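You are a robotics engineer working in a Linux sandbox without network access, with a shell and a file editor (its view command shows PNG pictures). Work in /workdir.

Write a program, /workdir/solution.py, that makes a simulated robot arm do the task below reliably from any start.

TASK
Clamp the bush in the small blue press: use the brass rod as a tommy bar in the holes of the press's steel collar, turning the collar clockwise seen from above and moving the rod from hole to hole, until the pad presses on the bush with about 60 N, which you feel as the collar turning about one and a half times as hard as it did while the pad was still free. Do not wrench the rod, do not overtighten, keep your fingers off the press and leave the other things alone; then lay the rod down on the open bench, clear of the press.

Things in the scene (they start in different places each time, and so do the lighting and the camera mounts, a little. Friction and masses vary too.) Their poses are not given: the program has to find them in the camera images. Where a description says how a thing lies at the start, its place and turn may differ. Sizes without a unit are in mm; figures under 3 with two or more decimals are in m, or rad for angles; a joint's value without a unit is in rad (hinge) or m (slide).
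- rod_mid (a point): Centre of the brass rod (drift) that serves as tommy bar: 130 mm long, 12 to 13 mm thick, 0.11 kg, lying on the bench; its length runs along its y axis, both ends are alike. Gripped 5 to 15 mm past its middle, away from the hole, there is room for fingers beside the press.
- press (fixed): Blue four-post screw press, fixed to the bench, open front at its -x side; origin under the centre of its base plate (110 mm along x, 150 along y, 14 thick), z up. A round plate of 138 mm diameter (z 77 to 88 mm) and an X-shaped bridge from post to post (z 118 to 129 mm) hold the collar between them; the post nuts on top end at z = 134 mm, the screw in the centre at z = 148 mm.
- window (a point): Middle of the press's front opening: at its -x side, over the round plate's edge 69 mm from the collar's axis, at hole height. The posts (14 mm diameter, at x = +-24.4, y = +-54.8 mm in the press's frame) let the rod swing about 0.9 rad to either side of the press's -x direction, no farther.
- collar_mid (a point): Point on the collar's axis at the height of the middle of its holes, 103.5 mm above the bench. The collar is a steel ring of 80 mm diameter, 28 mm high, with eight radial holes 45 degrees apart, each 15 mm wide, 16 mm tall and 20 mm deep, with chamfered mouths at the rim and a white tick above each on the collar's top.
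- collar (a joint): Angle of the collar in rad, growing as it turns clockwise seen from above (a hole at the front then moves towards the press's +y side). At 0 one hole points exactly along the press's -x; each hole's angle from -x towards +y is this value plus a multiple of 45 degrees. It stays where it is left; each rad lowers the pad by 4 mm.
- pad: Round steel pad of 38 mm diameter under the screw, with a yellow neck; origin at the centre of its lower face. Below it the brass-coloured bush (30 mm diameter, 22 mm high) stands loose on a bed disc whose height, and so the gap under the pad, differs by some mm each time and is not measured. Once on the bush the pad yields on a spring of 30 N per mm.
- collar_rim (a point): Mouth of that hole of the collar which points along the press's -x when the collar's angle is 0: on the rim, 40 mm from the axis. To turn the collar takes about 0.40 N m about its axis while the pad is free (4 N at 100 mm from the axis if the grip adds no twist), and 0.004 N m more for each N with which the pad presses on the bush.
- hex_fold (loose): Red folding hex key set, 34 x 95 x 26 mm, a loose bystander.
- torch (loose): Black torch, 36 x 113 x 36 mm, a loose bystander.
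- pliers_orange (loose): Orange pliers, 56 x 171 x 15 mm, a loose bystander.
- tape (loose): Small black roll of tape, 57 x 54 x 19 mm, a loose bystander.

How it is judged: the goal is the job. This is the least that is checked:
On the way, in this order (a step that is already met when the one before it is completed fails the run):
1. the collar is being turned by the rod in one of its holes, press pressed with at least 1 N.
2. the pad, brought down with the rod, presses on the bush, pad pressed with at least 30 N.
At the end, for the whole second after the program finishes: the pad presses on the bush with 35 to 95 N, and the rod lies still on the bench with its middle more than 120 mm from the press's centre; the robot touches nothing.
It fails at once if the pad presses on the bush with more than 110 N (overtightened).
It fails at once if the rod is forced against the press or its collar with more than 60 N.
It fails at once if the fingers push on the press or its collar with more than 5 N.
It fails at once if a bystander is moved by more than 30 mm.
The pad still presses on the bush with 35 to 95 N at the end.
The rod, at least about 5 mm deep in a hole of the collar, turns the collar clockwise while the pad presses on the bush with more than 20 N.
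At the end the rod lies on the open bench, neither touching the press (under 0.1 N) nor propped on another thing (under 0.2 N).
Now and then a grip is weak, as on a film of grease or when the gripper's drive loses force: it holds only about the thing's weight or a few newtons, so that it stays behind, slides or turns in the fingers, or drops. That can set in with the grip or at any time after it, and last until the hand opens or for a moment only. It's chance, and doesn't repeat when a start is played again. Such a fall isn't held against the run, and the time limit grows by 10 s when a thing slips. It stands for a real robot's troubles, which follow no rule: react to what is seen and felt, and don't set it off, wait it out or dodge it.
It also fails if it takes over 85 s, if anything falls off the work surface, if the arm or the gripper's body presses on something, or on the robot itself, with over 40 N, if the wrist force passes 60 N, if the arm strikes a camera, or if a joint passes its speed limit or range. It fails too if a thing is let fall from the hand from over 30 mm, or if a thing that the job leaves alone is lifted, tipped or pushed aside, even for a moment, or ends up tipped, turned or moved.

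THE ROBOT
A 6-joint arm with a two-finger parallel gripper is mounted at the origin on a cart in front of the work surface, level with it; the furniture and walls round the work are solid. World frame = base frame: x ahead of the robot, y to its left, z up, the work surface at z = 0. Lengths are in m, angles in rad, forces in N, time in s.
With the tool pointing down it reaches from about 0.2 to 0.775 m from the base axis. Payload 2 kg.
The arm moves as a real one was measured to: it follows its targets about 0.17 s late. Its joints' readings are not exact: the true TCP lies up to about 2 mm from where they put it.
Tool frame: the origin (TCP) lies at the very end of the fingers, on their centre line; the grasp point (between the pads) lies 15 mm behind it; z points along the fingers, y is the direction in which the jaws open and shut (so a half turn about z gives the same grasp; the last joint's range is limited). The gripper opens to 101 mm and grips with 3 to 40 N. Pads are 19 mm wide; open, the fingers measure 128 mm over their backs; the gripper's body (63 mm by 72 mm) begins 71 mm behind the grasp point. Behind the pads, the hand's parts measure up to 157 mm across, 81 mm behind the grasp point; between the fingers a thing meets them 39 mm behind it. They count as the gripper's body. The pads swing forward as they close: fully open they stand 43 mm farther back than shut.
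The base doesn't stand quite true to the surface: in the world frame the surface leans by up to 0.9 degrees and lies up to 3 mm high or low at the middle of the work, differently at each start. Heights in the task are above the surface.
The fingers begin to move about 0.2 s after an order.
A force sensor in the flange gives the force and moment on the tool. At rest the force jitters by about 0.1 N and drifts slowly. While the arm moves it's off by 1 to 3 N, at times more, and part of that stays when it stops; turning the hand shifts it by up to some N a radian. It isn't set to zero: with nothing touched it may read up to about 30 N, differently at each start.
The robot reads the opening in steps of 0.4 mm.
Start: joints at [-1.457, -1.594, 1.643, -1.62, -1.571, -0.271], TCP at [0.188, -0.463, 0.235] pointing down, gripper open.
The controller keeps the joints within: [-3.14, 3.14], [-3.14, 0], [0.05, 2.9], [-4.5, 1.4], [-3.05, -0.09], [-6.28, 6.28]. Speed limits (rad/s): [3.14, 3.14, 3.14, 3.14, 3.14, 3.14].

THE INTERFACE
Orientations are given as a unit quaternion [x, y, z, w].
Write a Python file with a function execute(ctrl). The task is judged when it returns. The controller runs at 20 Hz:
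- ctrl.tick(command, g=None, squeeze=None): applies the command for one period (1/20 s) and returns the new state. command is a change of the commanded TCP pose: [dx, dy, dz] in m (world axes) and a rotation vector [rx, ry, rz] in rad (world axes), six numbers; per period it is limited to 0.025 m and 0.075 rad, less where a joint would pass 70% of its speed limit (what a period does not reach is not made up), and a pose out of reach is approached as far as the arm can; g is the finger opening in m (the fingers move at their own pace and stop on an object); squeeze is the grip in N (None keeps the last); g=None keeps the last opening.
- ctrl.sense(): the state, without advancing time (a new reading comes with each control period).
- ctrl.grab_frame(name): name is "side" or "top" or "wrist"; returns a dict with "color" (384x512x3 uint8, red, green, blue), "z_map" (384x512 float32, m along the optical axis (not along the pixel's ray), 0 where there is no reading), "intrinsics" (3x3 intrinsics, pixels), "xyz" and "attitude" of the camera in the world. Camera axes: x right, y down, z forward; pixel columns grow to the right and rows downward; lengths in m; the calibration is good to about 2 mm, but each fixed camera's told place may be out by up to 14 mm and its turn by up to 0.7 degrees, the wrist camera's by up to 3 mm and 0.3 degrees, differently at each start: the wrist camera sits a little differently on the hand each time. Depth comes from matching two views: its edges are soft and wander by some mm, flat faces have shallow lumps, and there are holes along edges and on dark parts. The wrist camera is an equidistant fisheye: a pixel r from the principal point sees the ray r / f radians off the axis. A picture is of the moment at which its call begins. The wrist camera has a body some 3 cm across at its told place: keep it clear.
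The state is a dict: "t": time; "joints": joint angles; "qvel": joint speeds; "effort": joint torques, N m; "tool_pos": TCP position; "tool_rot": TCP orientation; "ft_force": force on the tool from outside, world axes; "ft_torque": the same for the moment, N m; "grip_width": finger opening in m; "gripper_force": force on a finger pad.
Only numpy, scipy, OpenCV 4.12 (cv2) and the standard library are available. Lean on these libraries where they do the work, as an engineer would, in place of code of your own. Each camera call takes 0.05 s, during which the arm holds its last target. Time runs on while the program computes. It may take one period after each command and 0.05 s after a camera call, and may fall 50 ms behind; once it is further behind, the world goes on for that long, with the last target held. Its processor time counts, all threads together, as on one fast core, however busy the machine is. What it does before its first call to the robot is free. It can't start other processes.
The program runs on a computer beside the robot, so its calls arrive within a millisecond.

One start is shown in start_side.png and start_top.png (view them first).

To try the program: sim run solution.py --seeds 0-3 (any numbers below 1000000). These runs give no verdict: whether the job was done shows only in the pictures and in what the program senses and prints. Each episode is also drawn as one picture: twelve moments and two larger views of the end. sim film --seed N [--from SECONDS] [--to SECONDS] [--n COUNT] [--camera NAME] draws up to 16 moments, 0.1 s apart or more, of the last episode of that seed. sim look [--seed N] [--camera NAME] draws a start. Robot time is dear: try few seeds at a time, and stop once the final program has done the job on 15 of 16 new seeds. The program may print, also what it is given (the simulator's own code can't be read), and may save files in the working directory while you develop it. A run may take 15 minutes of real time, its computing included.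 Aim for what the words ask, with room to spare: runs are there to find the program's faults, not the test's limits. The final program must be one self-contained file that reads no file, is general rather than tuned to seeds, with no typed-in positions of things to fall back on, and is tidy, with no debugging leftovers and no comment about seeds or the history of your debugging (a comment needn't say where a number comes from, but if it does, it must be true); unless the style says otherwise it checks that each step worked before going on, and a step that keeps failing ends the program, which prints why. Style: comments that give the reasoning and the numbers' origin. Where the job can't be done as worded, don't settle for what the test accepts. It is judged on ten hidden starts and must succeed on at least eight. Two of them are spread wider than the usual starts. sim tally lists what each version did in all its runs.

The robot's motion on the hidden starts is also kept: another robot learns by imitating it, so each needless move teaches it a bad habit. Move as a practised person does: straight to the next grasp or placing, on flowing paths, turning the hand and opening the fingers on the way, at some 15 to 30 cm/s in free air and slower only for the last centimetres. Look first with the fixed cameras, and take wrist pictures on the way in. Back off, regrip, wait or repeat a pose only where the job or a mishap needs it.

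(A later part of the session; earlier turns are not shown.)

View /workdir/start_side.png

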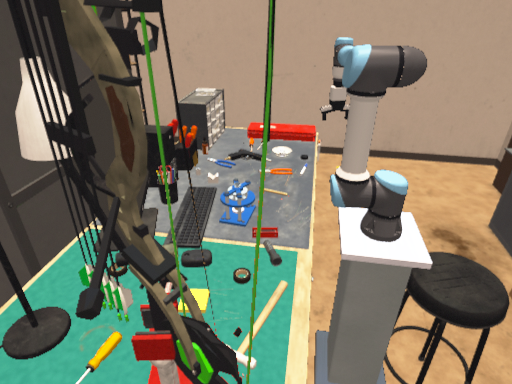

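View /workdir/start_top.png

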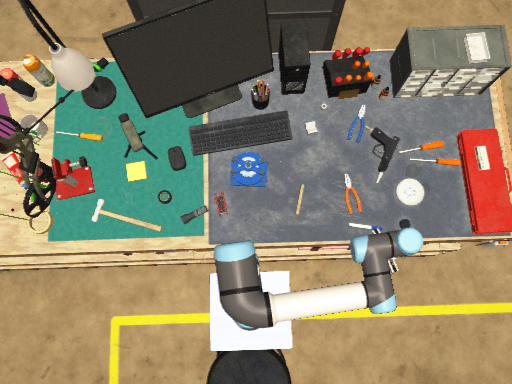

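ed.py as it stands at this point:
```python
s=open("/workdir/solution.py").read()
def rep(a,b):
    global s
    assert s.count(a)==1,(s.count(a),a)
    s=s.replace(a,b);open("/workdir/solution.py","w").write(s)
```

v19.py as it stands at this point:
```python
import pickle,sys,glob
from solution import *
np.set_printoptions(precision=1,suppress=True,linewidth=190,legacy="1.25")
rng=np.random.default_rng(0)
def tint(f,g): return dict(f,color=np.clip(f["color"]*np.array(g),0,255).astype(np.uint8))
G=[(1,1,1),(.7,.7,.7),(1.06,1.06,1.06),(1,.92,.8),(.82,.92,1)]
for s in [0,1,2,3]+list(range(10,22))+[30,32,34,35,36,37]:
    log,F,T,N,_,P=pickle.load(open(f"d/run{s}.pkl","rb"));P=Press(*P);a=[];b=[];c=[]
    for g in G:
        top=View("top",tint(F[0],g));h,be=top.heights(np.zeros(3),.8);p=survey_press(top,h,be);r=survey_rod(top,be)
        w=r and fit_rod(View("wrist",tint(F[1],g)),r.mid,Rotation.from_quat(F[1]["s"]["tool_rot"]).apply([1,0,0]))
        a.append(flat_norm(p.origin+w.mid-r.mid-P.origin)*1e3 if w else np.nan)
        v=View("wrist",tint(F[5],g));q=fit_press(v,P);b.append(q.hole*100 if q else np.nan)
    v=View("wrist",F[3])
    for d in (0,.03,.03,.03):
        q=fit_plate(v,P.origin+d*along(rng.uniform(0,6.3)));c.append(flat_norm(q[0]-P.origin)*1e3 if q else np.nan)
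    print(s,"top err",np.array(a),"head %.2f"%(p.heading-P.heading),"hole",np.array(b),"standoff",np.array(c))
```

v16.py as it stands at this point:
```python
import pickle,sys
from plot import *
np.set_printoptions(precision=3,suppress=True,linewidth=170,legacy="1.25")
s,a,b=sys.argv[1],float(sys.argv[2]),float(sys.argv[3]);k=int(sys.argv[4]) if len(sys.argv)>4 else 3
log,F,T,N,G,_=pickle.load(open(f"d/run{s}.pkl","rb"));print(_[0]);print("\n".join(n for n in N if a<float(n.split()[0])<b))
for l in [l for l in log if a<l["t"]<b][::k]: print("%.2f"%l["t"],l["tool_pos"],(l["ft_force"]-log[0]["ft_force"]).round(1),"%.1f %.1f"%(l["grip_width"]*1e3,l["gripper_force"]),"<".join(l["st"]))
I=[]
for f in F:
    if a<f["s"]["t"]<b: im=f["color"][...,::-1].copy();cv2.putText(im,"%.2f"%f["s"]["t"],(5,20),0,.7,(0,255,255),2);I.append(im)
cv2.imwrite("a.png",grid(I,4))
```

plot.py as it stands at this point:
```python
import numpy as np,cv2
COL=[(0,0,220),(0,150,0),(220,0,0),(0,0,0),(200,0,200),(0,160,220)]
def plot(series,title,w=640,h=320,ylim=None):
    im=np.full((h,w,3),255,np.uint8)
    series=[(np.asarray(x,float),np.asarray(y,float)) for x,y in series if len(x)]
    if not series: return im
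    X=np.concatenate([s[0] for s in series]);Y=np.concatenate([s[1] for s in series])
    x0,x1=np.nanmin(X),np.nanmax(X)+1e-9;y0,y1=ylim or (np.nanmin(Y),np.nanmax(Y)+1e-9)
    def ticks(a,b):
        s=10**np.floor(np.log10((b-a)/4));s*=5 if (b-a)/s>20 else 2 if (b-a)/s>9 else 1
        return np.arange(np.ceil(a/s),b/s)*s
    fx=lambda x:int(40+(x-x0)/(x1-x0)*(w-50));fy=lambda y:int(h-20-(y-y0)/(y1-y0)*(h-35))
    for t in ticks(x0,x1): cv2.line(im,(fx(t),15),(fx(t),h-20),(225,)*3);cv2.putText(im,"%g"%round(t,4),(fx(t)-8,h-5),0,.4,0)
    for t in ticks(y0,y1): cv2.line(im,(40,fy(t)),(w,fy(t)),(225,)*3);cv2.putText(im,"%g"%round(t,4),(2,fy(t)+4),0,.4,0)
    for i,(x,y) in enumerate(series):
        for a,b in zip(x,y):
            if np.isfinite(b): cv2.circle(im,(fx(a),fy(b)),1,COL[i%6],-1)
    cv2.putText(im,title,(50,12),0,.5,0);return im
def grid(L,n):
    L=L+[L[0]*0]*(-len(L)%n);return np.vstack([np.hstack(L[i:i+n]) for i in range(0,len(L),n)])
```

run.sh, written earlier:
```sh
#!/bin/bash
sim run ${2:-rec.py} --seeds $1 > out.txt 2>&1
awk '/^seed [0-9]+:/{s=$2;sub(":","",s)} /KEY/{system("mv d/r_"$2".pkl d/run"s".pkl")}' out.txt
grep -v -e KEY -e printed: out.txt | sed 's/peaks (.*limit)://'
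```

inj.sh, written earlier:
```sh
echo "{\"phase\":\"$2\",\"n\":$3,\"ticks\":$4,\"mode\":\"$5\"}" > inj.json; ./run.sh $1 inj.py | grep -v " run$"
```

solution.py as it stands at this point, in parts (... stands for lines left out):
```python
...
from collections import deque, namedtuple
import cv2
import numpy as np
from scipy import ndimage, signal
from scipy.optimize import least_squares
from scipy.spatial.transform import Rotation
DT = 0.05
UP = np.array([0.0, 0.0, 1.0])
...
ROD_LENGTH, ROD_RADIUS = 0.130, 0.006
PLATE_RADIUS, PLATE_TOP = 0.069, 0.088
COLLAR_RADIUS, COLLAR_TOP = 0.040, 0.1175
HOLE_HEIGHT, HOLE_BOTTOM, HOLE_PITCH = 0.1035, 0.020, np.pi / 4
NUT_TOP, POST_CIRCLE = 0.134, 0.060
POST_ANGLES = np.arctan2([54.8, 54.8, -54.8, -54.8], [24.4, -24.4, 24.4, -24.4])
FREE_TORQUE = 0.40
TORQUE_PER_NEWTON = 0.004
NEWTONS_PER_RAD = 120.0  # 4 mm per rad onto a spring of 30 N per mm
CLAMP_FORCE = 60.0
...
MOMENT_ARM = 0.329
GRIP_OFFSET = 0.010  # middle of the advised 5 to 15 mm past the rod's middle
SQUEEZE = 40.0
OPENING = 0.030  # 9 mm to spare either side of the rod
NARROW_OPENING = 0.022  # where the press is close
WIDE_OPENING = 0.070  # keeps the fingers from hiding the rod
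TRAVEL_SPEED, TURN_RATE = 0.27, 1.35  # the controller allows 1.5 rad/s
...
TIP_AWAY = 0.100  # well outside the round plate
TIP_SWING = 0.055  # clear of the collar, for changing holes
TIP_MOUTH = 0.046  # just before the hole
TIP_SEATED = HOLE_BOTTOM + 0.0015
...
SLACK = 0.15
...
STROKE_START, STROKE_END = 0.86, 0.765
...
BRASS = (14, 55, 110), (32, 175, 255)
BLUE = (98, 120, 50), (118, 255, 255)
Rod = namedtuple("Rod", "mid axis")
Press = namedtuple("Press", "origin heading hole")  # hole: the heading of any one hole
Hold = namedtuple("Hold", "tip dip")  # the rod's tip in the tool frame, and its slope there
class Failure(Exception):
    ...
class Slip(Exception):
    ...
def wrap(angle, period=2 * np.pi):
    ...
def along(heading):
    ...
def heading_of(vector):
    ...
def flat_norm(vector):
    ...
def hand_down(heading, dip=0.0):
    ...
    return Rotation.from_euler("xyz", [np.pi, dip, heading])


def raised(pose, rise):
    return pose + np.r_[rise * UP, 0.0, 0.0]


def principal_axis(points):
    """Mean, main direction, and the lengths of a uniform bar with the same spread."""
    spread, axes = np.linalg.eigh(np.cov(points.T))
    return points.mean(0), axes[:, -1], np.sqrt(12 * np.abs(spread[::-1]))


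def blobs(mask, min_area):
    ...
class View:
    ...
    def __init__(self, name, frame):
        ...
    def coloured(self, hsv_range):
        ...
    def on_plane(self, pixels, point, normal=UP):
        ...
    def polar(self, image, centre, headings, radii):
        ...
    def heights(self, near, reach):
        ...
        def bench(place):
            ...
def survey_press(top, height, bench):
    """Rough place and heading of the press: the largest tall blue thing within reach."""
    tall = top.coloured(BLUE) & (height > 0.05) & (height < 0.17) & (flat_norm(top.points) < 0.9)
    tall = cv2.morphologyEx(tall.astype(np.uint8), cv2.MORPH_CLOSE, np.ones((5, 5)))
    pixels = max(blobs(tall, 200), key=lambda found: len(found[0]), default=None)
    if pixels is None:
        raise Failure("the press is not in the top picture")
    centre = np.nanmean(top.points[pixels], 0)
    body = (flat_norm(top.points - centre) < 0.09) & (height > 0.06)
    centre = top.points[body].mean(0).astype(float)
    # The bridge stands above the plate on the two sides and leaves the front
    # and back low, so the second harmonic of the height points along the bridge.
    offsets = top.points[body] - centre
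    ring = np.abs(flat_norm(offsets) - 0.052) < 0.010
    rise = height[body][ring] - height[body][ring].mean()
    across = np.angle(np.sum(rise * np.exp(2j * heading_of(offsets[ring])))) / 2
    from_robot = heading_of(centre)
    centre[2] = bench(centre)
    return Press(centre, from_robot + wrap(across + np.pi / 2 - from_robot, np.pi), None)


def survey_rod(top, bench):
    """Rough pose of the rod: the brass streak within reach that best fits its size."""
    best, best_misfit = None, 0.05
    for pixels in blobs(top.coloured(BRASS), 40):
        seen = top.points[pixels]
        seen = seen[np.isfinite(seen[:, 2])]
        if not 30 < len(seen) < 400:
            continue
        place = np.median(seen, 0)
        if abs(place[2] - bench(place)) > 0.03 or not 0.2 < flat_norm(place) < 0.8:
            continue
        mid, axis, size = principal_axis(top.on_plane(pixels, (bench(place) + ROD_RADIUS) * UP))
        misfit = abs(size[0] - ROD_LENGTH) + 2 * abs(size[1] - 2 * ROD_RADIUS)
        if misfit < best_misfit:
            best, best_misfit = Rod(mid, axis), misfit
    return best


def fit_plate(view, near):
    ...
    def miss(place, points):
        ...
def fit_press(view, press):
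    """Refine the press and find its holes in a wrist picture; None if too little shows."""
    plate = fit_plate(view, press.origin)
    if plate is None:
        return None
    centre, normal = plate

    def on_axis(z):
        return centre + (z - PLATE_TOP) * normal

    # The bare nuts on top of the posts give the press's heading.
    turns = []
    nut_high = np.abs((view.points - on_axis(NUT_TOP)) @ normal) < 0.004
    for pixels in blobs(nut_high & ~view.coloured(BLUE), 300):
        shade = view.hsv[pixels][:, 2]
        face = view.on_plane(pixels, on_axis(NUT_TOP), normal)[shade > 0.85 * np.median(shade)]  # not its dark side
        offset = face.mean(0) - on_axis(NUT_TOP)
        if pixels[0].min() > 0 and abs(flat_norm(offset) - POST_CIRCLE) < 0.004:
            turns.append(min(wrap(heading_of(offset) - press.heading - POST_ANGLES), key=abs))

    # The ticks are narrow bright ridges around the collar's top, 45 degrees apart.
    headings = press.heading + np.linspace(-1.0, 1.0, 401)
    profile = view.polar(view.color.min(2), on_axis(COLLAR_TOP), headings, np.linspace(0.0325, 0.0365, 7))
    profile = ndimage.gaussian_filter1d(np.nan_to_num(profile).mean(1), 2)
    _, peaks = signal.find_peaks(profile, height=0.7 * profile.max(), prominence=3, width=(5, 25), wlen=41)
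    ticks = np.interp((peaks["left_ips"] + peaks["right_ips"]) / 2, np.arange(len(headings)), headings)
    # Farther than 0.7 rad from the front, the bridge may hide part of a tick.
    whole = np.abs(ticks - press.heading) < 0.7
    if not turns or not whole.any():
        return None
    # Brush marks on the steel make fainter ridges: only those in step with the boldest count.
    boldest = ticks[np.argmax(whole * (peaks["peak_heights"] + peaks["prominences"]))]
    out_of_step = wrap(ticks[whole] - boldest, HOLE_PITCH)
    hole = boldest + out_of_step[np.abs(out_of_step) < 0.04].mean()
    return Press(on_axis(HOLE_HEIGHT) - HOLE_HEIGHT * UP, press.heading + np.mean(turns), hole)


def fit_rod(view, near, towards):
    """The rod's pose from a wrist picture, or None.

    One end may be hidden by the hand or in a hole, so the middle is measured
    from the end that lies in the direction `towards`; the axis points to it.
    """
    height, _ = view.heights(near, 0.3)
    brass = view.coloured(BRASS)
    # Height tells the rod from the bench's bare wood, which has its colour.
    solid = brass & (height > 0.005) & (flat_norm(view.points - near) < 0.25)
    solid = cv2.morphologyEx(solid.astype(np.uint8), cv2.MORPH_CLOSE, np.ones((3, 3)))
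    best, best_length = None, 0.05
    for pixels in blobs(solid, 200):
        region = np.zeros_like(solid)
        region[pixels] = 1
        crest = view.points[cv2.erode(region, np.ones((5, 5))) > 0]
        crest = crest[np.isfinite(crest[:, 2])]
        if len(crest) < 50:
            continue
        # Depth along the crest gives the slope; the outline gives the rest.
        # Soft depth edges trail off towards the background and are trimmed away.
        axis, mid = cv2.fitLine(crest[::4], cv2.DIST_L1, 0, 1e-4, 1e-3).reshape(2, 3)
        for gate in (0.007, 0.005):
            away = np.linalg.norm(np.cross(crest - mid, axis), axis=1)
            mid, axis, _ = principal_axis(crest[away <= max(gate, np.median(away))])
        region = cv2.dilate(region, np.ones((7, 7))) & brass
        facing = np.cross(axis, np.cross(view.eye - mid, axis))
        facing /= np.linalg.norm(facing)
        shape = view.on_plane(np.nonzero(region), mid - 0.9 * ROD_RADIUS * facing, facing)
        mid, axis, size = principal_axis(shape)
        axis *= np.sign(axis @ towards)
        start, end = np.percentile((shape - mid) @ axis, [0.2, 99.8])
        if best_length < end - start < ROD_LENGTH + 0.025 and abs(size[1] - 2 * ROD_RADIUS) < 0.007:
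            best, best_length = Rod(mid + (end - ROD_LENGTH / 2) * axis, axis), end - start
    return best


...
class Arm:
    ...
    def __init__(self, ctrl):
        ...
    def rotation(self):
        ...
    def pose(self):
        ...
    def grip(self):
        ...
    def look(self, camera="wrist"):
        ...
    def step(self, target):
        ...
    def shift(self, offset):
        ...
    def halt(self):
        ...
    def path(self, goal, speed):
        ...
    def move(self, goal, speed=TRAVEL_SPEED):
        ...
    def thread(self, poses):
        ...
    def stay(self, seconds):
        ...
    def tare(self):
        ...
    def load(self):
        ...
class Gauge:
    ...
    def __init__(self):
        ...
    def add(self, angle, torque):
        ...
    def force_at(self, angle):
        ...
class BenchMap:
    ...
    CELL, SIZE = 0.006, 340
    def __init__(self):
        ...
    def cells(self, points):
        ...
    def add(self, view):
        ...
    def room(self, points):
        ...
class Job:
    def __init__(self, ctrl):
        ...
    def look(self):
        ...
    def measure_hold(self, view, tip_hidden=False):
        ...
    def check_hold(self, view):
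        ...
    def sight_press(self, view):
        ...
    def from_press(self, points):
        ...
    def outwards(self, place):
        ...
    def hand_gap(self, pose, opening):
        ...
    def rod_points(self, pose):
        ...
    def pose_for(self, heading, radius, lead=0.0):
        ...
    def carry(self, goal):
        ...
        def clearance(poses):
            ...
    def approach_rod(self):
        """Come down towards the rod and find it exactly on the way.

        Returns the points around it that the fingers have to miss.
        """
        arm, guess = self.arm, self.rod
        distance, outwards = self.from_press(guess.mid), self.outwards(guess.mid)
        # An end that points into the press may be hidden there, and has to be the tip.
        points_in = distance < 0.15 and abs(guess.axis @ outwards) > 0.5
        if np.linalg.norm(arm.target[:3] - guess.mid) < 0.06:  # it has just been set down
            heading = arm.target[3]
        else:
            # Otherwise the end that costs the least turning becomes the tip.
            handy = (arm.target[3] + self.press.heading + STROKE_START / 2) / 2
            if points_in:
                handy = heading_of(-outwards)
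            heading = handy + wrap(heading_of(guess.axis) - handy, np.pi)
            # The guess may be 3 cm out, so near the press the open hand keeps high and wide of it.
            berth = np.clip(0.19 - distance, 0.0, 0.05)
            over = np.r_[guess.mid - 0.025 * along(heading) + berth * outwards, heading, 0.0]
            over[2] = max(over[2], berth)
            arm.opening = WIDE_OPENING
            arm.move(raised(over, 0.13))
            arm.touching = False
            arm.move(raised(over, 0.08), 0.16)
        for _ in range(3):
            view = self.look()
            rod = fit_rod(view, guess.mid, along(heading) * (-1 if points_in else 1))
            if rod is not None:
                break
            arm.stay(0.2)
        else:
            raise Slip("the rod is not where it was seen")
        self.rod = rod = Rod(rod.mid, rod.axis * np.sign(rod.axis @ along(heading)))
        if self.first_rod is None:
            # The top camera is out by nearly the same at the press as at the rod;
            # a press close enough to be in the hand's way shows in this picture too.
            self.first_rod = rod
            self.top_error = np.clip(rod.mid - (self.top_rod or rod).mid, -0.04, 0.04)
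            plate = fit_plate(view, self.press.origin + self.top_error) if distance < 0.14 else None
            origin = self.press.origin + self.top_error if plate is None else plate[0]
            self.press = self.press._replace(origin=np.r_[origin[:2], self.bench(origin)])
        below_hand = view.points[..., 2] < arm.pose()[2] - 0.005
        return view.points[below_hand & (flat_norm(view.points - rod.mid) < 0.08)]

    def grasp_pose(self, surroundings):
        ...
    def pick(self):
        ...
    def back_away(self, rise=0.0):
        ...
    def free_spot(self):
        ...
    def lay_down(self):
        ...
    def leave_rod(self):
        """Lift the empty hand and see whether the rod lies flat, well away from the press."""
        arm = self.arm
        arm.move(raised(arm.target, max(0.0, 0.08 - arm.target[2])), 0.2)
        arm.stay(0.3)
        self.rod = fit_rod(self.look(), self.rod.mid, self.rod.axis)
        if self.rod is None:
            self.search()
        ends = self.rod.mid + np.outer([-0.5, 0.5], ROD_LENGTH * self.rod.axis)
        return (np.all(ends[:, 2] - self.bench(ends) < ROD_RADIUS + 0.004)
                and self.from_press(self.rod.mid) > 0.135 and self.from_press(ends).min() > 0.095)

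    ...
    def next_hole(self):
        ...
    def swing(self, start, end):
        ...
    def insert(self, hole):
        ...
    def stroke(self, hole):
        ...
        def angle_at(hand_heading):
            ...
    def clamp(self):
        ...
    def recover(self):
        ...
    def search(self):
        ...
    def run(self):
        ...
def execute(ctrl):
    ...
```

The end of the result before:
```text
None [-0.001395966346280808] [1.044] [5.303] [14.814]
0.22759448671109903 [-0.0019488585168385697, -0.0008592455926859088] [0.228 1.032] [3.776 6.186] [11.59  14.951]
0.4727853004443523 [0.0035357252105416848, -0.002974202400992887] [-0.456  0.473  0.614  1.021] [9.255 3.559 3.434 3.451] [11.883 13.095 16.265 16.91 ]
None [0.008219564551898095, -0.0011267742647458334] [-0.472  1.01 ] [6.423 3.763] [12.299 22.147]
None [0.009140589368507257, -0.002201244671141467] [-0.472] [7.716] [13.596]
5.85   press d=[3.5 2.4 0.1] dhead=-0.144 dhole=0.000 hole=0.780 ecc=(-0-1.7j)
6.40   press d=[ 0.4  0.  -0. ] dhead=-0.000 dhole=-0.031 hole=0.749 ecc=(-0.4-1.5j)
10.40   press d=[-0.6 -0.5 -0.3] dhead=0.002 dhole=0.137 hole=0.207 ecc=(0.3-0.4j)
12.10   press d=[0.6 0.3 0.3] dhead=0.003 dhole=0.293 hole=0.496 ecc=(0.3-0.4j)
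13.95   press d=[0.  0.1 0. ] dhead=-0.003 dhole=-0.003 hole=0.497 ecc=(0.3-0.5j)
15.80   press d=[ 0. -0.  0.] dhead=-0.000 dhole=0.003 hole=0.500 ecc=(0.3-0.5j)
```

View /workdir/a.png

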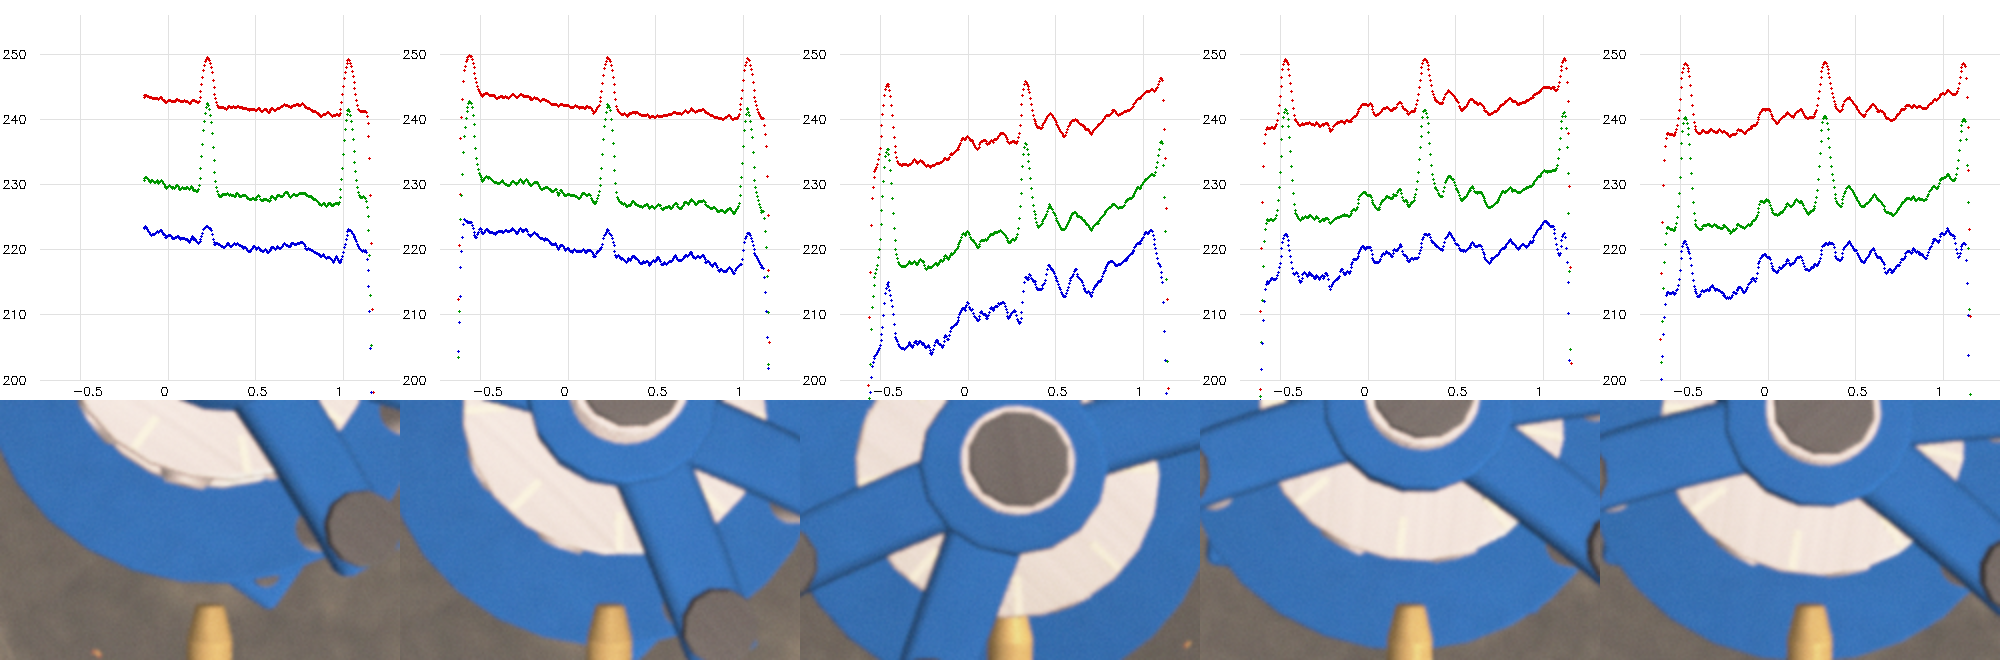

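```bash
cd /workdir; cat > v24.py <<'E'
import pickle,glob
from solution import *
np.set_printoptions(precision=2,suppress=True,linewidth=190,legacy="1.25")
res={k:[] for k in(0,1,1.5,2)};E=[]
for fn in sorted(glob.glob("d/run*.pkl")):
    d=pickle.load(open(fn,"rb"))
    if len(d)<6 or d[5][2] is None: continue
    F,P=d[1],Press(*d[5])
    top=View("top",F[0]);h,be=top.heights(np.zeros(3),.8);p=survey_press(top,h,be)
    px=np.nonzero(flat_norm(top.points-p.origin)<.2);px=np.nonzero(cv2.dilate((flat_norm(top.points-p.origin)<.07).astype(np.uint8),np.ones((3,3))))
    q=top.on_plane(px,p.origin+COLLAR_TOP*UP);w=top.color[px][:,0].astype(float)*(flat_norm(q-p.origin)<.05);e=[p.heading-P.heading]
    for th in(.4,.55,.7):
        ww=np.clip(w-th*w.max(),0,None);V=np.linalg.eigh(np.cov(q[:,:2].T,aweights=ww))[1][:,-1];e.append(wrap(heading_of(V)-P.heading,np.pi))
    E.append(e)
    for f in F[2:]:
        if f["name"]!="wrist" or abs(f["s"]["tool_pos"][2]-.1)>.015 or flat_norm(f["s"]["tool_pos"]-P.origin)>.15: continue
        v=View("wrist",f);pl=fit_plate(v,P.origin)
        if pl is None: continue
        H=P.heading+np.linspace(-1,1,401);C=[np.nan_to_num(v.polar(v.color[...,c],pl[0]+.0295*pl[1],H,np.linspace(.0325,.0365,7))).mean(1) for c in range(3)];ref=None
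        for k in (1,0,1.5,2):
            pr=ndimage.gaussian_filter1d(C[0]+C[1]-k*C[2],2);i,pk=signal.find_peaks(pr,prominence=.5,width=(5,25),wlen=41);ok=(abs(H[i]-P.heading)<.7)&(ndimage.minimum_filter1d(C[0],9)[i]>.7*C[0].max());t=H[i][ok];pm=pk["prominences"][ok]
            ref=t[pm.argmax()] if ref is None else ref;on=abs(wrap(t-ref,HOLE_PITCH))<.05;res[k].append((pm[on].max(initial=0),pm[~on].max(initial=.5)))
for k,r in res.items(): r=np.array(r);print(k,len(r),np.sort(r[:,0])[:4],np.sort(r[:,1])[-4:],np.sort(r[:,0]/r[:,1])[:4])
E=np.array(E);print(len(E),E.mean(0),E.std(0),abs(E).max(0))
E
python3 v24.py
```

```text
0 200 [18.03 18.07 18.72 18.75] [13.02 13.39 14.52 15.11] [1.63 1.72 1.75 1.83]
1 200 [16.37 16.73 16.73 16.75] [7.63 7.71 8.57 9.66] [2.27 2.49 2.61 2.63]
1.5 200 [ 8.75 11.62 11.87 12.51] [5.54 5.8  5.96 6.73] [3.05 3.45 3.84 3.93]
2 200 [1.98 2.68 2.92 3.28] [3.71 3.84 3.84 3.89] [0.88 1.08 1.12 1.62]
34 [-0.04  0.    0.    0.01] [0.09 0.02 0.02 0.03] [0.25 0.05 0.05 0.08]
```

```bash
cd /workdir; python3 - <<'E'
import ed
from ed import rep
def between(a,b): s=ed.s;i=s.index(a);return s[i:s.index(b,i)]
rep(between("    # The bridge stands above","def survey_rod"),'''    centre[2] = bench(centre)
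    # The bridge hides the bright collar at the sides, so what shows of it
    # (strongest in the red channel, against the blue) spreads from front to back.
    pixels = np.nonzero(cv2.dilate((flat_norm(top.points - centre) < PLATE_RADIUS).astype(np.uint8), np.ones((3, 3))))
    offsets = top.on_plane(pixels, centre + COLLAR_TOP * UP) - centre
    red = top.color[pixels][:, 0] * (flat_norm(offsets) < COLLAR_RADIUS + 0.010)
    spread = np.cov(offsets[:, :2].T, aweights=np.clip(red - 0.5 * red.max(), 0.0, None))
    lengthwise, from_robot = heading_of(np.linalg.eigh(spread)[1][:, -1]), heading_of(centre)
    return Press(centre, from_robot + wrap(lengthwise - from_robot, np.pi), None)


''')
rep('''    # The ticks are narrow bright ridges around the collar's top, 45 degrees apart.
''','''    # The ticks are narrow ridges around the collar's top, 45 degrees apart. The
    # steel is nearly as bright but bluer, so blue counts against a tick.
    creamy = view.color @ np.float32([1.0, 1.0, -1.25])
''')
rep("view.color.min(2)","creamy");rep("height=0.7 * profile.max(), prominence=3,","height=0.6 * profile.max(), prominence=6,")
rep('whole * (peaks["peak_heights"] + peaks["prominences"])','whole * peaks["prominences"]')
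rep('''        # An end that points into the press may be hidden there, and has to be the tip.
        points_in = distance < 0.15 and abs(guess.axis @ outwards) > 0.5
''','''        # An end that reaches into the press may be hidden there, and has to be the tip.
        points_in = self.from_press(ends_of(guess)).min() < PLATE_RADIUS + 0.012
''')
rep("        ends = self.rod.mid + np.outer([-0.5, 0.5], ROD_LENGTH * self.rod.axis)\n","        ends = ends_of(self.rod)\n")
rep('''def principal_axis''','''def ends_of(rod):
    return rod.mid + np.outer([-0.5, 0.5], ROD_LENGTH * rod.axis)


def principal_axis''')
E
python3 v19.py | grep -c "err.*nan.*standoff"; sim run solution.py --seeds 354,343,101 | sed 's/peaks (.*limit)://' | grep -v -e printed -e drawn; bash inj.sh 31 stroke 25 8 open;  bash inj.sh 36 lay_down 3 8 open
```

```text
1
seed 354: ran (19.35 s)
   {'wrist_N': 11.55, 'joint_speed': 0.53}
    done: the bush is clamped with about 56 N
seed 343: ran (19.6 s)
   {'wrist_N': 11.12, 'joint_speed': 0.55}
    done: the bush is clamped with about 58 N
seed 101: ran (19.0 s)
   {'wrist_N': 10.59, 'joint_speed': 0.54}
    done: the bush is clamped with about 57 N
3 run
seed 31: ran (28.25 s)
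   {'wrist_N': 11.33, 'joint_speed': 0.54}
    inject {'phase': 'stroke', 'n': 25, 'ticks': 8, 'mode': 'open'} 8.8
    9.1 s: the rod has moved in the fingers
    done: the bush is clamped with about 58 N
seed 31 drawn, picture: /workdir/pics/film_155_31.png
seed 36: ran (24.85 s)
   {'wrist_N': 11.15, 'joint_speed': 0.54}
    inject {'phase': 'lay_down', 'n': 3, 'ticks': 8, 'mode': 'open'} 15.75
    16.0 s: the rod has moved in the fingers
    20.8 s: the rod sits askew in the fingers
    done: the bush is clamped with about 59 N
seed 36 drawn, picture: /workdir/pics/film_156_36.png
```

```bash
cd /workdir; python3 v19.py | grep "err.*nan.*standoff"; sim run solution.py --seeds 400-415 | sed 's/peaks (.*limit)://' | grep -v -e printed; sim tally | tail -25
```

```text
30 top err [5.7 6.2 5.8 6.4 6.3] head -0.02 hole [40.5 40.5  nan 40.4 40.4] standoff [4.2 4.2 4.2 4.2]
seed 400: ran (19.0 s)
   {'wrist_N': 10.63, 'joint_speed': 0.55}
    done: the bush is clamped with about 57 N
seed 401: ran (18.9 s)
   {'wrist_N': 11.27, 'joint_speed': 0.53}
    done: the bush is clamped with about 59 N
seed 402: ran (22.4 s)
   {'wrist_N': 11.12, 'joint_speed': 0.55}
    done: the bush is clamped with about 58 N
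seed 403: ran (26.45 s)
   {'wrist_N': 11.14, 'joint_speed': 0.54}
    3.9 s: the rod has left the fingers
    done: the bush is clamped with about 57 N
seed 404: ran (24.15 s)
   {'wrist_N': 11.04, 'joint_speed': 0.55}
    21.6 s: the rod is not where it was seen
    done: the bush is clamped with about 56 N
seed 405: ran (18.7 s)
   {'wrist_N': 10.24, 'joint_speed': 0.53}
    done: the bush is clamped with about 63 N
seed 406: ran (28.2 s)
   {'wrist_N': 11.04, 'joint_speed': 0.5}
    9.8 s: the rod has moved in the fingers
    13.8 s: the rod has left the fingers
    done: the bush is clamped with about 55 N
seed 407: ran (22.6 s)
   {'wrist_N': 11.5, 'joint_speed': 0.55}
    done: the bush is clamped with about 61 N
seed 408: ran (19.85 s)
   {'wrist_N': 10.79, 'joint_speed': 0.56}
    done: the bush is clamped with about 59 N
seed 409: ran (19.4 s)
   {'wrist_N': 10.57, 'joint_speed': 0.53}
    done: the bush is clamped with about 59 N
seed 410: ran (19.6 s)
   {'wrist_N': 10.43, 'joint_speed': 0.54}
    done: the bush is clamped with about 58 N
seed 411: ran (19.1 s)
   {'wrist_N': 10.73, 'joint_speed': 0.56}
    done: the bush is clamped with about 58 N
seed 412: ran (20.2 s)
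   {'wrist_N': 11.09, 'joint_speed': 0.53}
    done: the bush is clamped with about 58 N
seed 413: ran (23.65 s)
   {'wrist_N': 10.71, 'joint_speed': 0.54}
    3.9 s: the rod sits askew in the fingers
    done: the bush is clamped with about 62 N
seed 414: ran (26.8 s)
   {'wrist_N': 11.18, 'joint_speed': 0.56}
    4.0 s: the rod sits askew in the fingers
    7.4 s: the rod sits askew in the fingers
    done: the bush is clamped with about 56 N
seed 415: ran (18.3 s)
   {'wrist_N': 11.43, 'joint_speed': 0.53}
    done: the bush is clamped with about 59 N
seed 400 drawn, picture: /workdir/pics/film_172_400.png
seed 401 drawn, picture: /workdir/pics/film_172_401.png
seed 402 drawn, picture: /workdir/pics/film_172_402.png
seed 403 drawn, picture: /workdir/pics/film_172_403.png
seed 404 drawn, picture: /workdir/pics/film_172_404.png
seed 405 drawn, picture: /workdir/pics/film_172_405.png
seed 406 drawn, picture: /workdir/pics/film_172_406.png
seed 407 drawn, picture: /workdir/pics/film_172_407.png
seed 408 drawn, picture: /workdir/pics/film_172_408.png
seed 409 drawn, picture: /workdir/pics/film_172_409.png
seed 410 drawn, picture: /workdir/pics/film_172_410.png
seed 411 drawn, picture: /workdir/pics/film_172_411.png
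seed 412 drawn, picture: /workdir/pics/film_172_412.png
seed 413 drawn, picture: /workdir/pics/film_172_413.png
seed 414 drawn, picture: /workdir/pics/film_172_414.png
seed 415 drawn, picture: /workdir/pics/film_172_415.png
16 run
version 1, cap.py: 8 runs, on seeds 0-7; peak wrist force 0 N, highest fall 0 mm, largest shift of a thing to be left alone 0 mm
version 2, ex1.py: 2 runs, on seeds 1,4; peak wrist force 10 N, highest fall 0 mm, largest shift of a thing to be left alone 0 mm
version 3, ex2.py: 4 runs, on seeds 0,3,5-6; peak wrist force 24 N, highest fall 0 mm, largest shift of a thing to be left alone 0 mm
version 4, rec.py: 4 runs, on seeds 1,5; peak wrist force 34 N, highest fall 0 mm, largest shift of a thing to be left alone 0 mm
version 5, rec.py: 27 runs, on seeds 0-3,10-21,101-102,104,110,203,301,327,343,354; peak wrist force 31 N, highest fall 2 mm, largest shift of a thing to be left alone 0 mm
version 6, inj.py: 13 runs, on seeds 30-38; peak wrist force 64 N, highest fall 59 mm, largest shift of a thing to be left alone 1 mm
version 7, inj2.py: 1 runs, on seeds 1; peak wrist force 11 N, highest fall 0 mm, largest shift of a thing to be left alone 0 mm
version 8, solution.py: 16 runs, on seeds 100-115; peak wrist force 29 N, highest fall 1 mm, largest shift of a thing to be left alone 0 mm
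version 9, solution.py: 18 runs, on seeds 101-102,200-215; peak wrist force 12 N, highest fall 18 mm, largest shift of a thing to be left alone 0 mm
version 10, sv.py: 60 runs, on seeds 300-359; peak wrist force 0 N, highest fall 0 mm, largest shift of a thing to be left alone 0 mm
version 11, solution.py as it stands: 19 runs, on seeds 101,343,354,400-415; peak wrist force 12 N, highest fall 0 mm, largest shift of a thing to be left alone 0 mm
```

```bash
cd /workdir; ./run.sh 404 | grep -v drawn; python3 v16.py 404 17 25 8; python3 - <<'E'
import pickle
from solution import *
log,F,*_,P=pickle.load(open("d/run404.pkl","rb"))
for f in F:
    if f["s"]["t"]>17:
        v=View("wrist",f);r=fit_rod(v,f["s"]["tool_pos"],Rotation.from_quat(f["s"]["tool_rot"]).apply([1,0,0]));print(round(f["s"]["t"],2),r and (r,flat_norm(r.mid-P[0])))
E
```

View /workdir/a.png

View /workdir/pics/film_172_404.png

```text
seed 404: ran (28.0 s)
   {'wrist_N': 11.17, 'joint_speed': 0.55}
    3.9 s: the rod has left the fingers
    25.4 s: the rod is not where it was seen
    done: the bush is clamped with about 56 N
1 run
[ 0.508  0.127 -0.001]
19.90   press d=[-0.9 -2.3 -0.1] dhead=0.006 dhole=-0.017 hole=0.825 ecc=(1.4-1.1j)
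19.90 hold (array([68.4,  2.8, -4.8]), -0.001) rear
17.05 [0.461 0.047 0.098] [ 7.8 -2.9 -2. ] 10.9 35.3 stroke<clamp
17.45 [0.439 0.064 0.098] [ 4.7 -5.4 -1.9] 10.9 35.1 stroke<clamp
17.85 [0.424 0.084 0.098] [ 5.4 -5.5 -1.6] 10.9 35.1 stroke<clamp
18.25 [0.415 0.108 0.098] [ 4.2 -7.  -1.7] 10.9 35.2 stroke<clamp
18.65 [0.413 0.134 0.098] [ 0.9 -7.4 -0.9] 10.9 35.3 stroke<clamp
19.05 [0.418 0.16  0.098] [-1.7 -9.2 -0.2] 10.9 35.4 stroke<clamp
19.45 [0.425 0.177 0.098] [ -2.3 -10.4  -0. ] 10.9 35.5 move<stroke<clamp
19.85 [0.414 0.177 0.098] [ 0.6 -2.6 -2.1] 10.9 35.2 move<stroke<clamp
20.30 [0.384 0.187 0.098] [ 1.8  0.3 -1.4] 10.9 35.1 move<carry<lay_down
20.70 [0.383 0.236 0.09 ] [ 0.9 -0.  -1.7] 10.9 35.1 move<carry<lay_down
21.10 [0.427 0.322 0.072] [ 2.5  0.9 -1.5] 10.9 35.1 move<lay_down
21.50 [0.443 0.353 0.026] [ 2.  -0.4 -2.3] 10.9 35.1 move<lay_down
21.90 [0.443 0.354 0.003] [ 1.4  0.3 -1.9] 10.9 35.1 lay_down
22.30 [0.443 0.354 0.002] [ 1.6  0.3 -0.5] 28.5 0.0 move<leave_rod
22.70 [0.443 0.354 0.036] [ 1.4  0.  -0.9] 30.0 0.0 stay<leave_rod
23.15 [0.443 0.354 0.08 ] [ 1.7  0.3 -1.1] 30.0 0.0 move<approach_rod<pick
23.55 [0.43  0.384 0.093] [ 1.1  0.5 -0.6] 69.8 0.0 move<approach_rod<pick
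23.95 [0.411 0.428 0.112] [ 1.9  1.3 -0.7] 70.1 0.0 move<approach_rod<pick
24.35 [0.391 0.473 0.132] [ 2.5  2.3 -0.8] 70.1 0.0 move<approach_rod<pick
24.80 [0.38  0.499 0.114] [ 2.1  2.8 -0.4] 70.1 0.0 stay<approach_rod<pick
19.9 (Rod(mid=array([0.41094699, 0.17271002, 0.10273186]), axis=array([ 9.03999266e-01, -4.27533227e-01,  8.16351462e-04])), np.float64(0.10663954836974796))
22.95 (Rod(mid=array([0.38717123, 0.52291901, 0.01301682]), axis=array([-0.29268377, -0.95620382, -0.00323441])), np.float64(0.4133440683530874))
24.65 None
24.9 None
25.15 None
26.3 (Rod(mid=array([0.45654174, 0.35199076, 0.00621156]), axis=array([-0.91521357,  0.40281776, -0.01104448])), np.float64(0.23022248981799504))
26.65 (Rod(mid=array([0.45658154, 0.35180725, 0.00645277]), axis=array([-0.91413819,  0.40527221, -0.01028629])), np.float64(0.23003472619944912))
```

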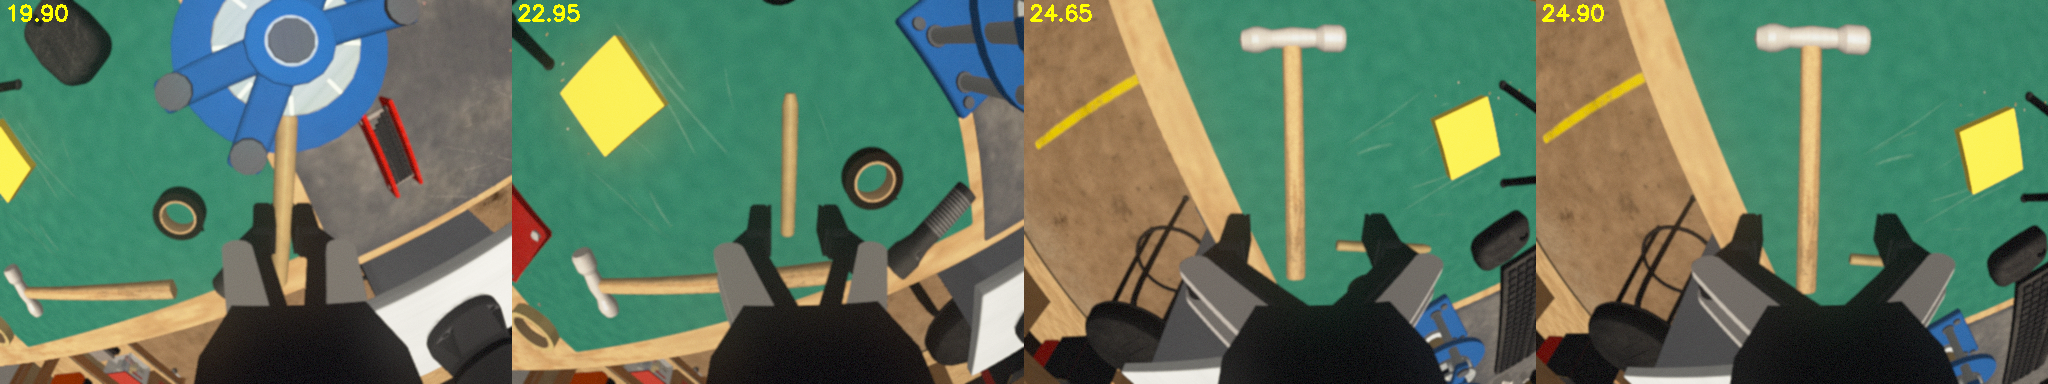

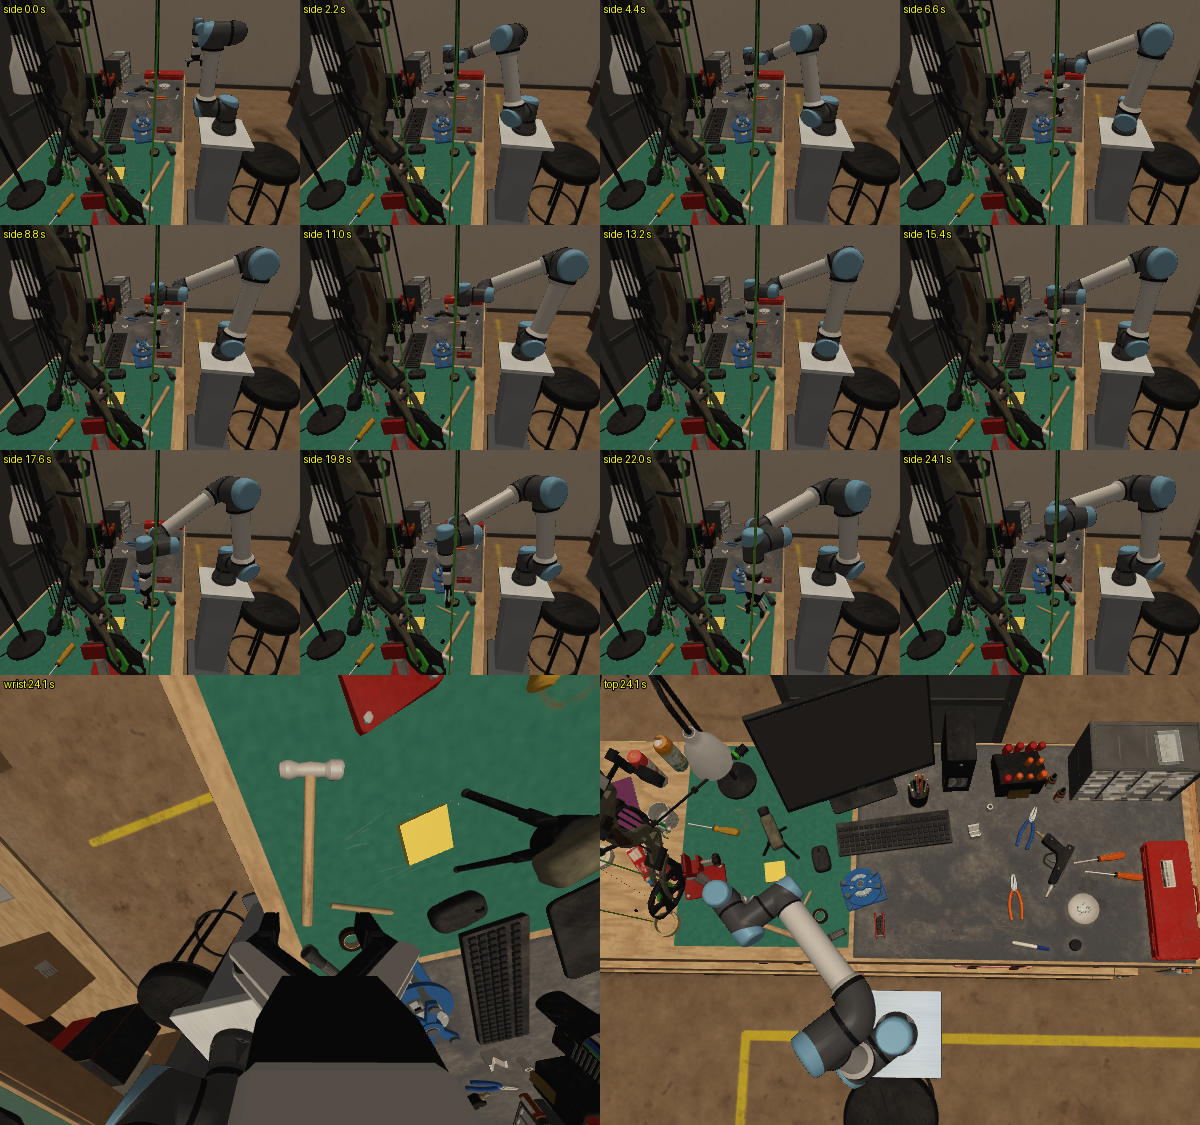

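```bash
cd /workdir; python3 - <<'E'
import ed
from ed import rep
def between(a,b): s=ed.s;i=s.index(a);return s[i:s.index(b,i)]
rep("    best, best_length = None, 0.05\n","    best, best_misfit = None, np.inf\n")
rep(between("        if best_length < end","    return best\n\n\n# ---"),'''        # Part of a wooden handle can pass for the rod, so the expected place counts too.
        misfit = flat_norm(mid - near) + abs(end - start - ROD_LENGTH)
        if misfit < best_misfit and 0.05 < end - start < ROD_LENGTH + 0.025 and abs(size[1] - 2 * ROD_RADIUS) < 0.007:
            best, best_misfit = Rod(mid + (end - ROD_LENGTH / 2) * axis, axis), misfit
''')
E
sim run solution.py --seeds 404,500-515 > fin.txt; sed 's/peaks (.*limit)://' fin.txt | grep -v -e printed -e drawn; sim tally | tail -1; grep -n -i -e seed -e dbg -e "open(" -e "print(" solution.py
python3 - <<'E'
import cv2,re
from plot import grid
I=[cv2.resize(cv2.imread(p)[675:,:600],(400,303)) for p in re.findall(r"/workdir/pics/\S+",open("fin.txt").read())[1:]]
cv2.imwrite("a.png",grid(I,4))
E
```

View /workdir/a.png

```text
seed 404: ran (20.5 s)
   {'wrist_N': 11.17, 'joint_speed': 0.55}
    done: the bush is clamped with about 60 N
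seed 500: ran (20.15 s)
   {'wrist_N': 11.68, 'joint_speed': 0.56}
    done: the bush is clamped with about 58 N
seed 501: ran (19.0 s)
   {'wrist_N': 11.53, 'joint_speed': 0.53}
    done: the bush is clamped with about 60 N
seed 502: ran (17.95 s)
   {'wrist_N': 10.85, 'joint_speed': 0.53}
    done: the bush is clamped with about 57 N
seed 503: ran (18.7 s)
   {'wrist_N': 11.73, 'joint_speed': 0.53}
    done: the bush is clamped with about 58 N
seed 504: ran (21.95 s)
   {'wrist_N': 11.59, 'joint_speed': 0.55}
    4.9 s: the rod has moved in the fingers
    done: the bush is clamped with about 58 N
seed 505: ran (21.9 s)
   {'wrist_N': 11.38, 'joint_speed': 0.53}
    done: the bush is clamped with about 59 N
seed 506: ran (18.45 s)
   {'wrist_N': 11.06, 'joint_speed': 0.53}
    done: the bush is clamped with about 59 N
seed 507: ran (20.3 s)
   {'wrist_N': 11.14, 'joint_speed': 0.55}
    done: the bush is clamped with about 62 N
seed 508: ran (22.2 s)
   {'wrist_N': 10.82, 'joint_speed': 0.54}
    3.8 s: the rod has left the fingers
    done: the bush is clamped with about 57 N
seed 509: ran (21.95 s)
   {'wrist_N': 10.78, 'joint_speed': 0.56}
    done: the bush is clamped with about 57 N
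seed 510: ran (19.7 s)
   {'wrist_N': 11.39, 'joint_speed': 0.54}
    done: the bush is clamped with about 60 N
seed 511: ran (25.15 s)
   {'wrist_N': 10.66, 'joint_speed': 0.55}
    4.0 s: the rod sits askew in the fingers
    done: the bush is clamped with about 59 N
seed 512: ran (19.8 s)
   {'wrist_N': 11.33, 'joint_speed': 0.55}
    done: the bush is clamped with about 57 N
seed 513: ran (21.15 s)
   {'wrist_N': 10.89, 'joint_speed': 0.55}
    done: the bush is clamped with about 59 N
seed 514: ran (18.85 s)
   {'wrist_N': 11.37, 'joint_speed': 0.56}
    done: the bush is clamped with about 60 N
seed 515: ran (18.2 s)
   {'wrist_N': 11.74, 'joint_speed': 0.51}
    done: the bush is clamped with about 58 N
17 run
version 12, solution.py as it stands: 17 runs, on seeds 404,500-515; peak wrist force 12 N, highest fall 3 mm, largest shift of a thing to be left alone 0 mm
964:                print(f"{self.arm.state['t']:.1f} s: {slip}")
967:                print(f"done: the bush is clamped with about {self.gauge.force_at(-self.press.hole):.0f} N")
976:        print("stopped:", failure)
```

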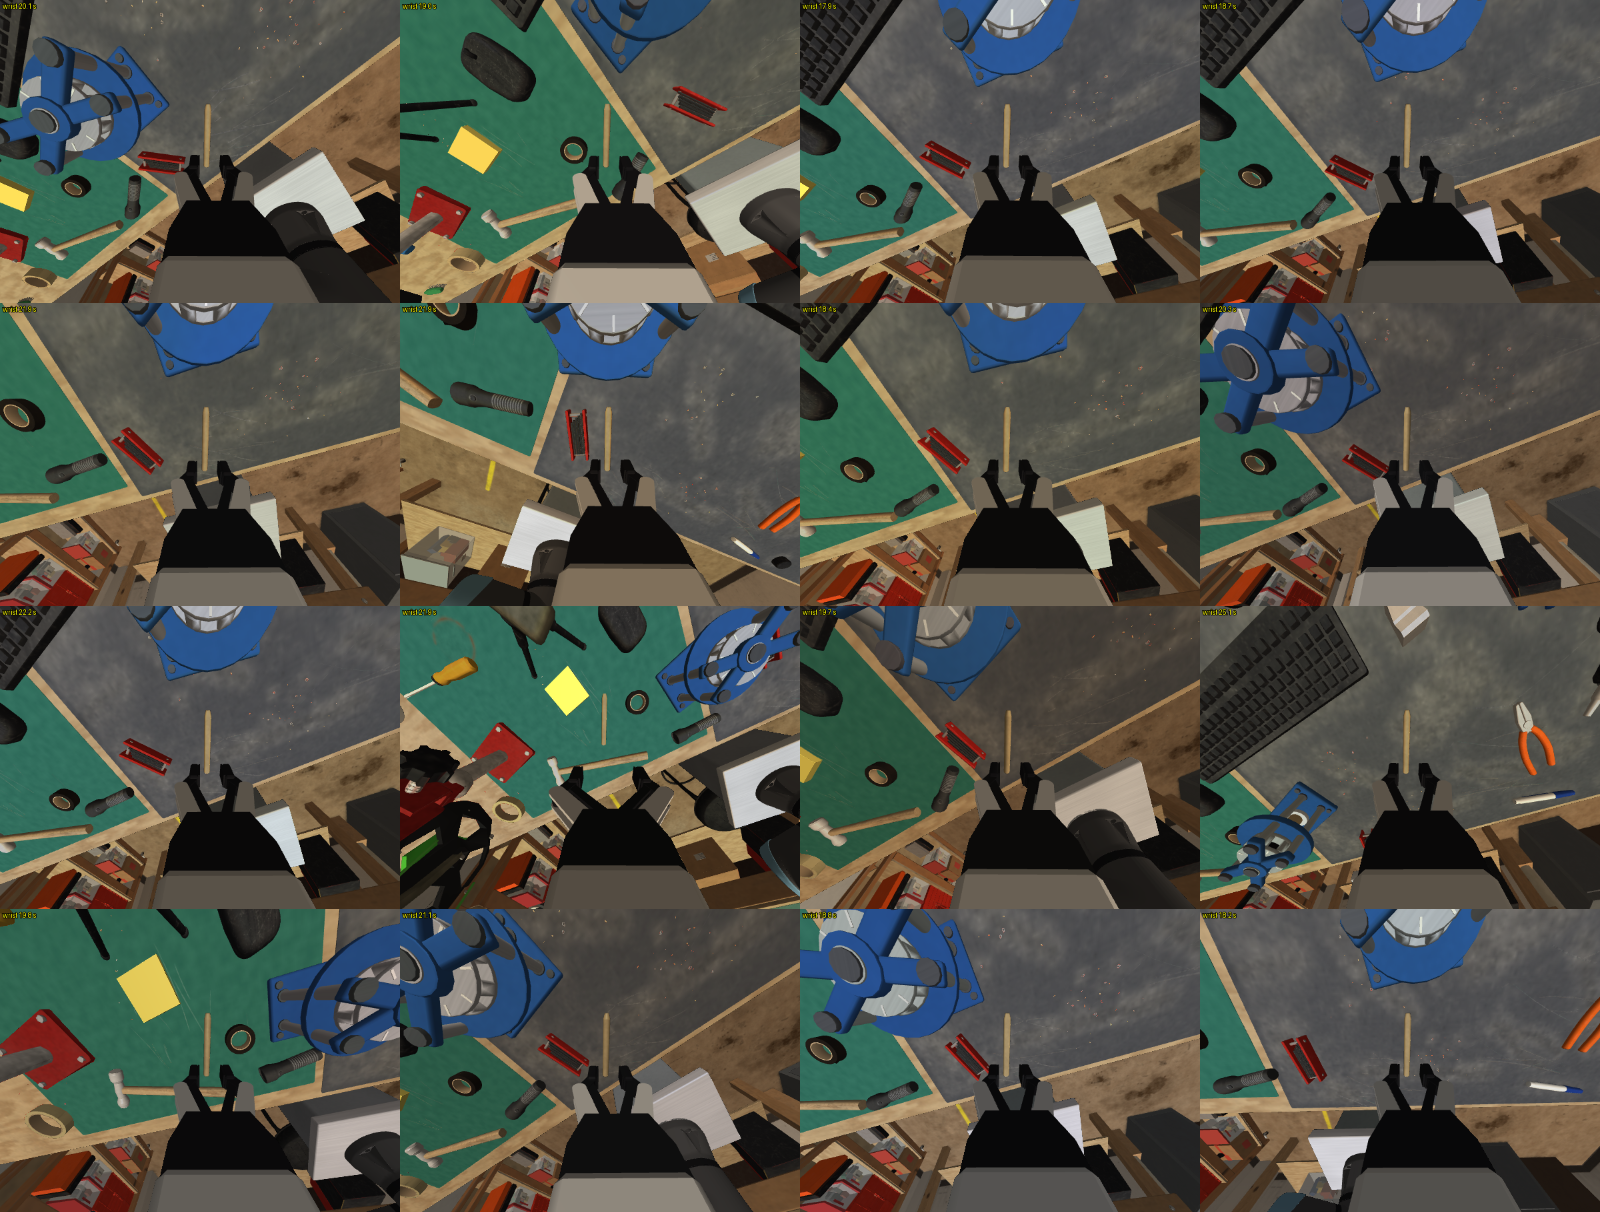

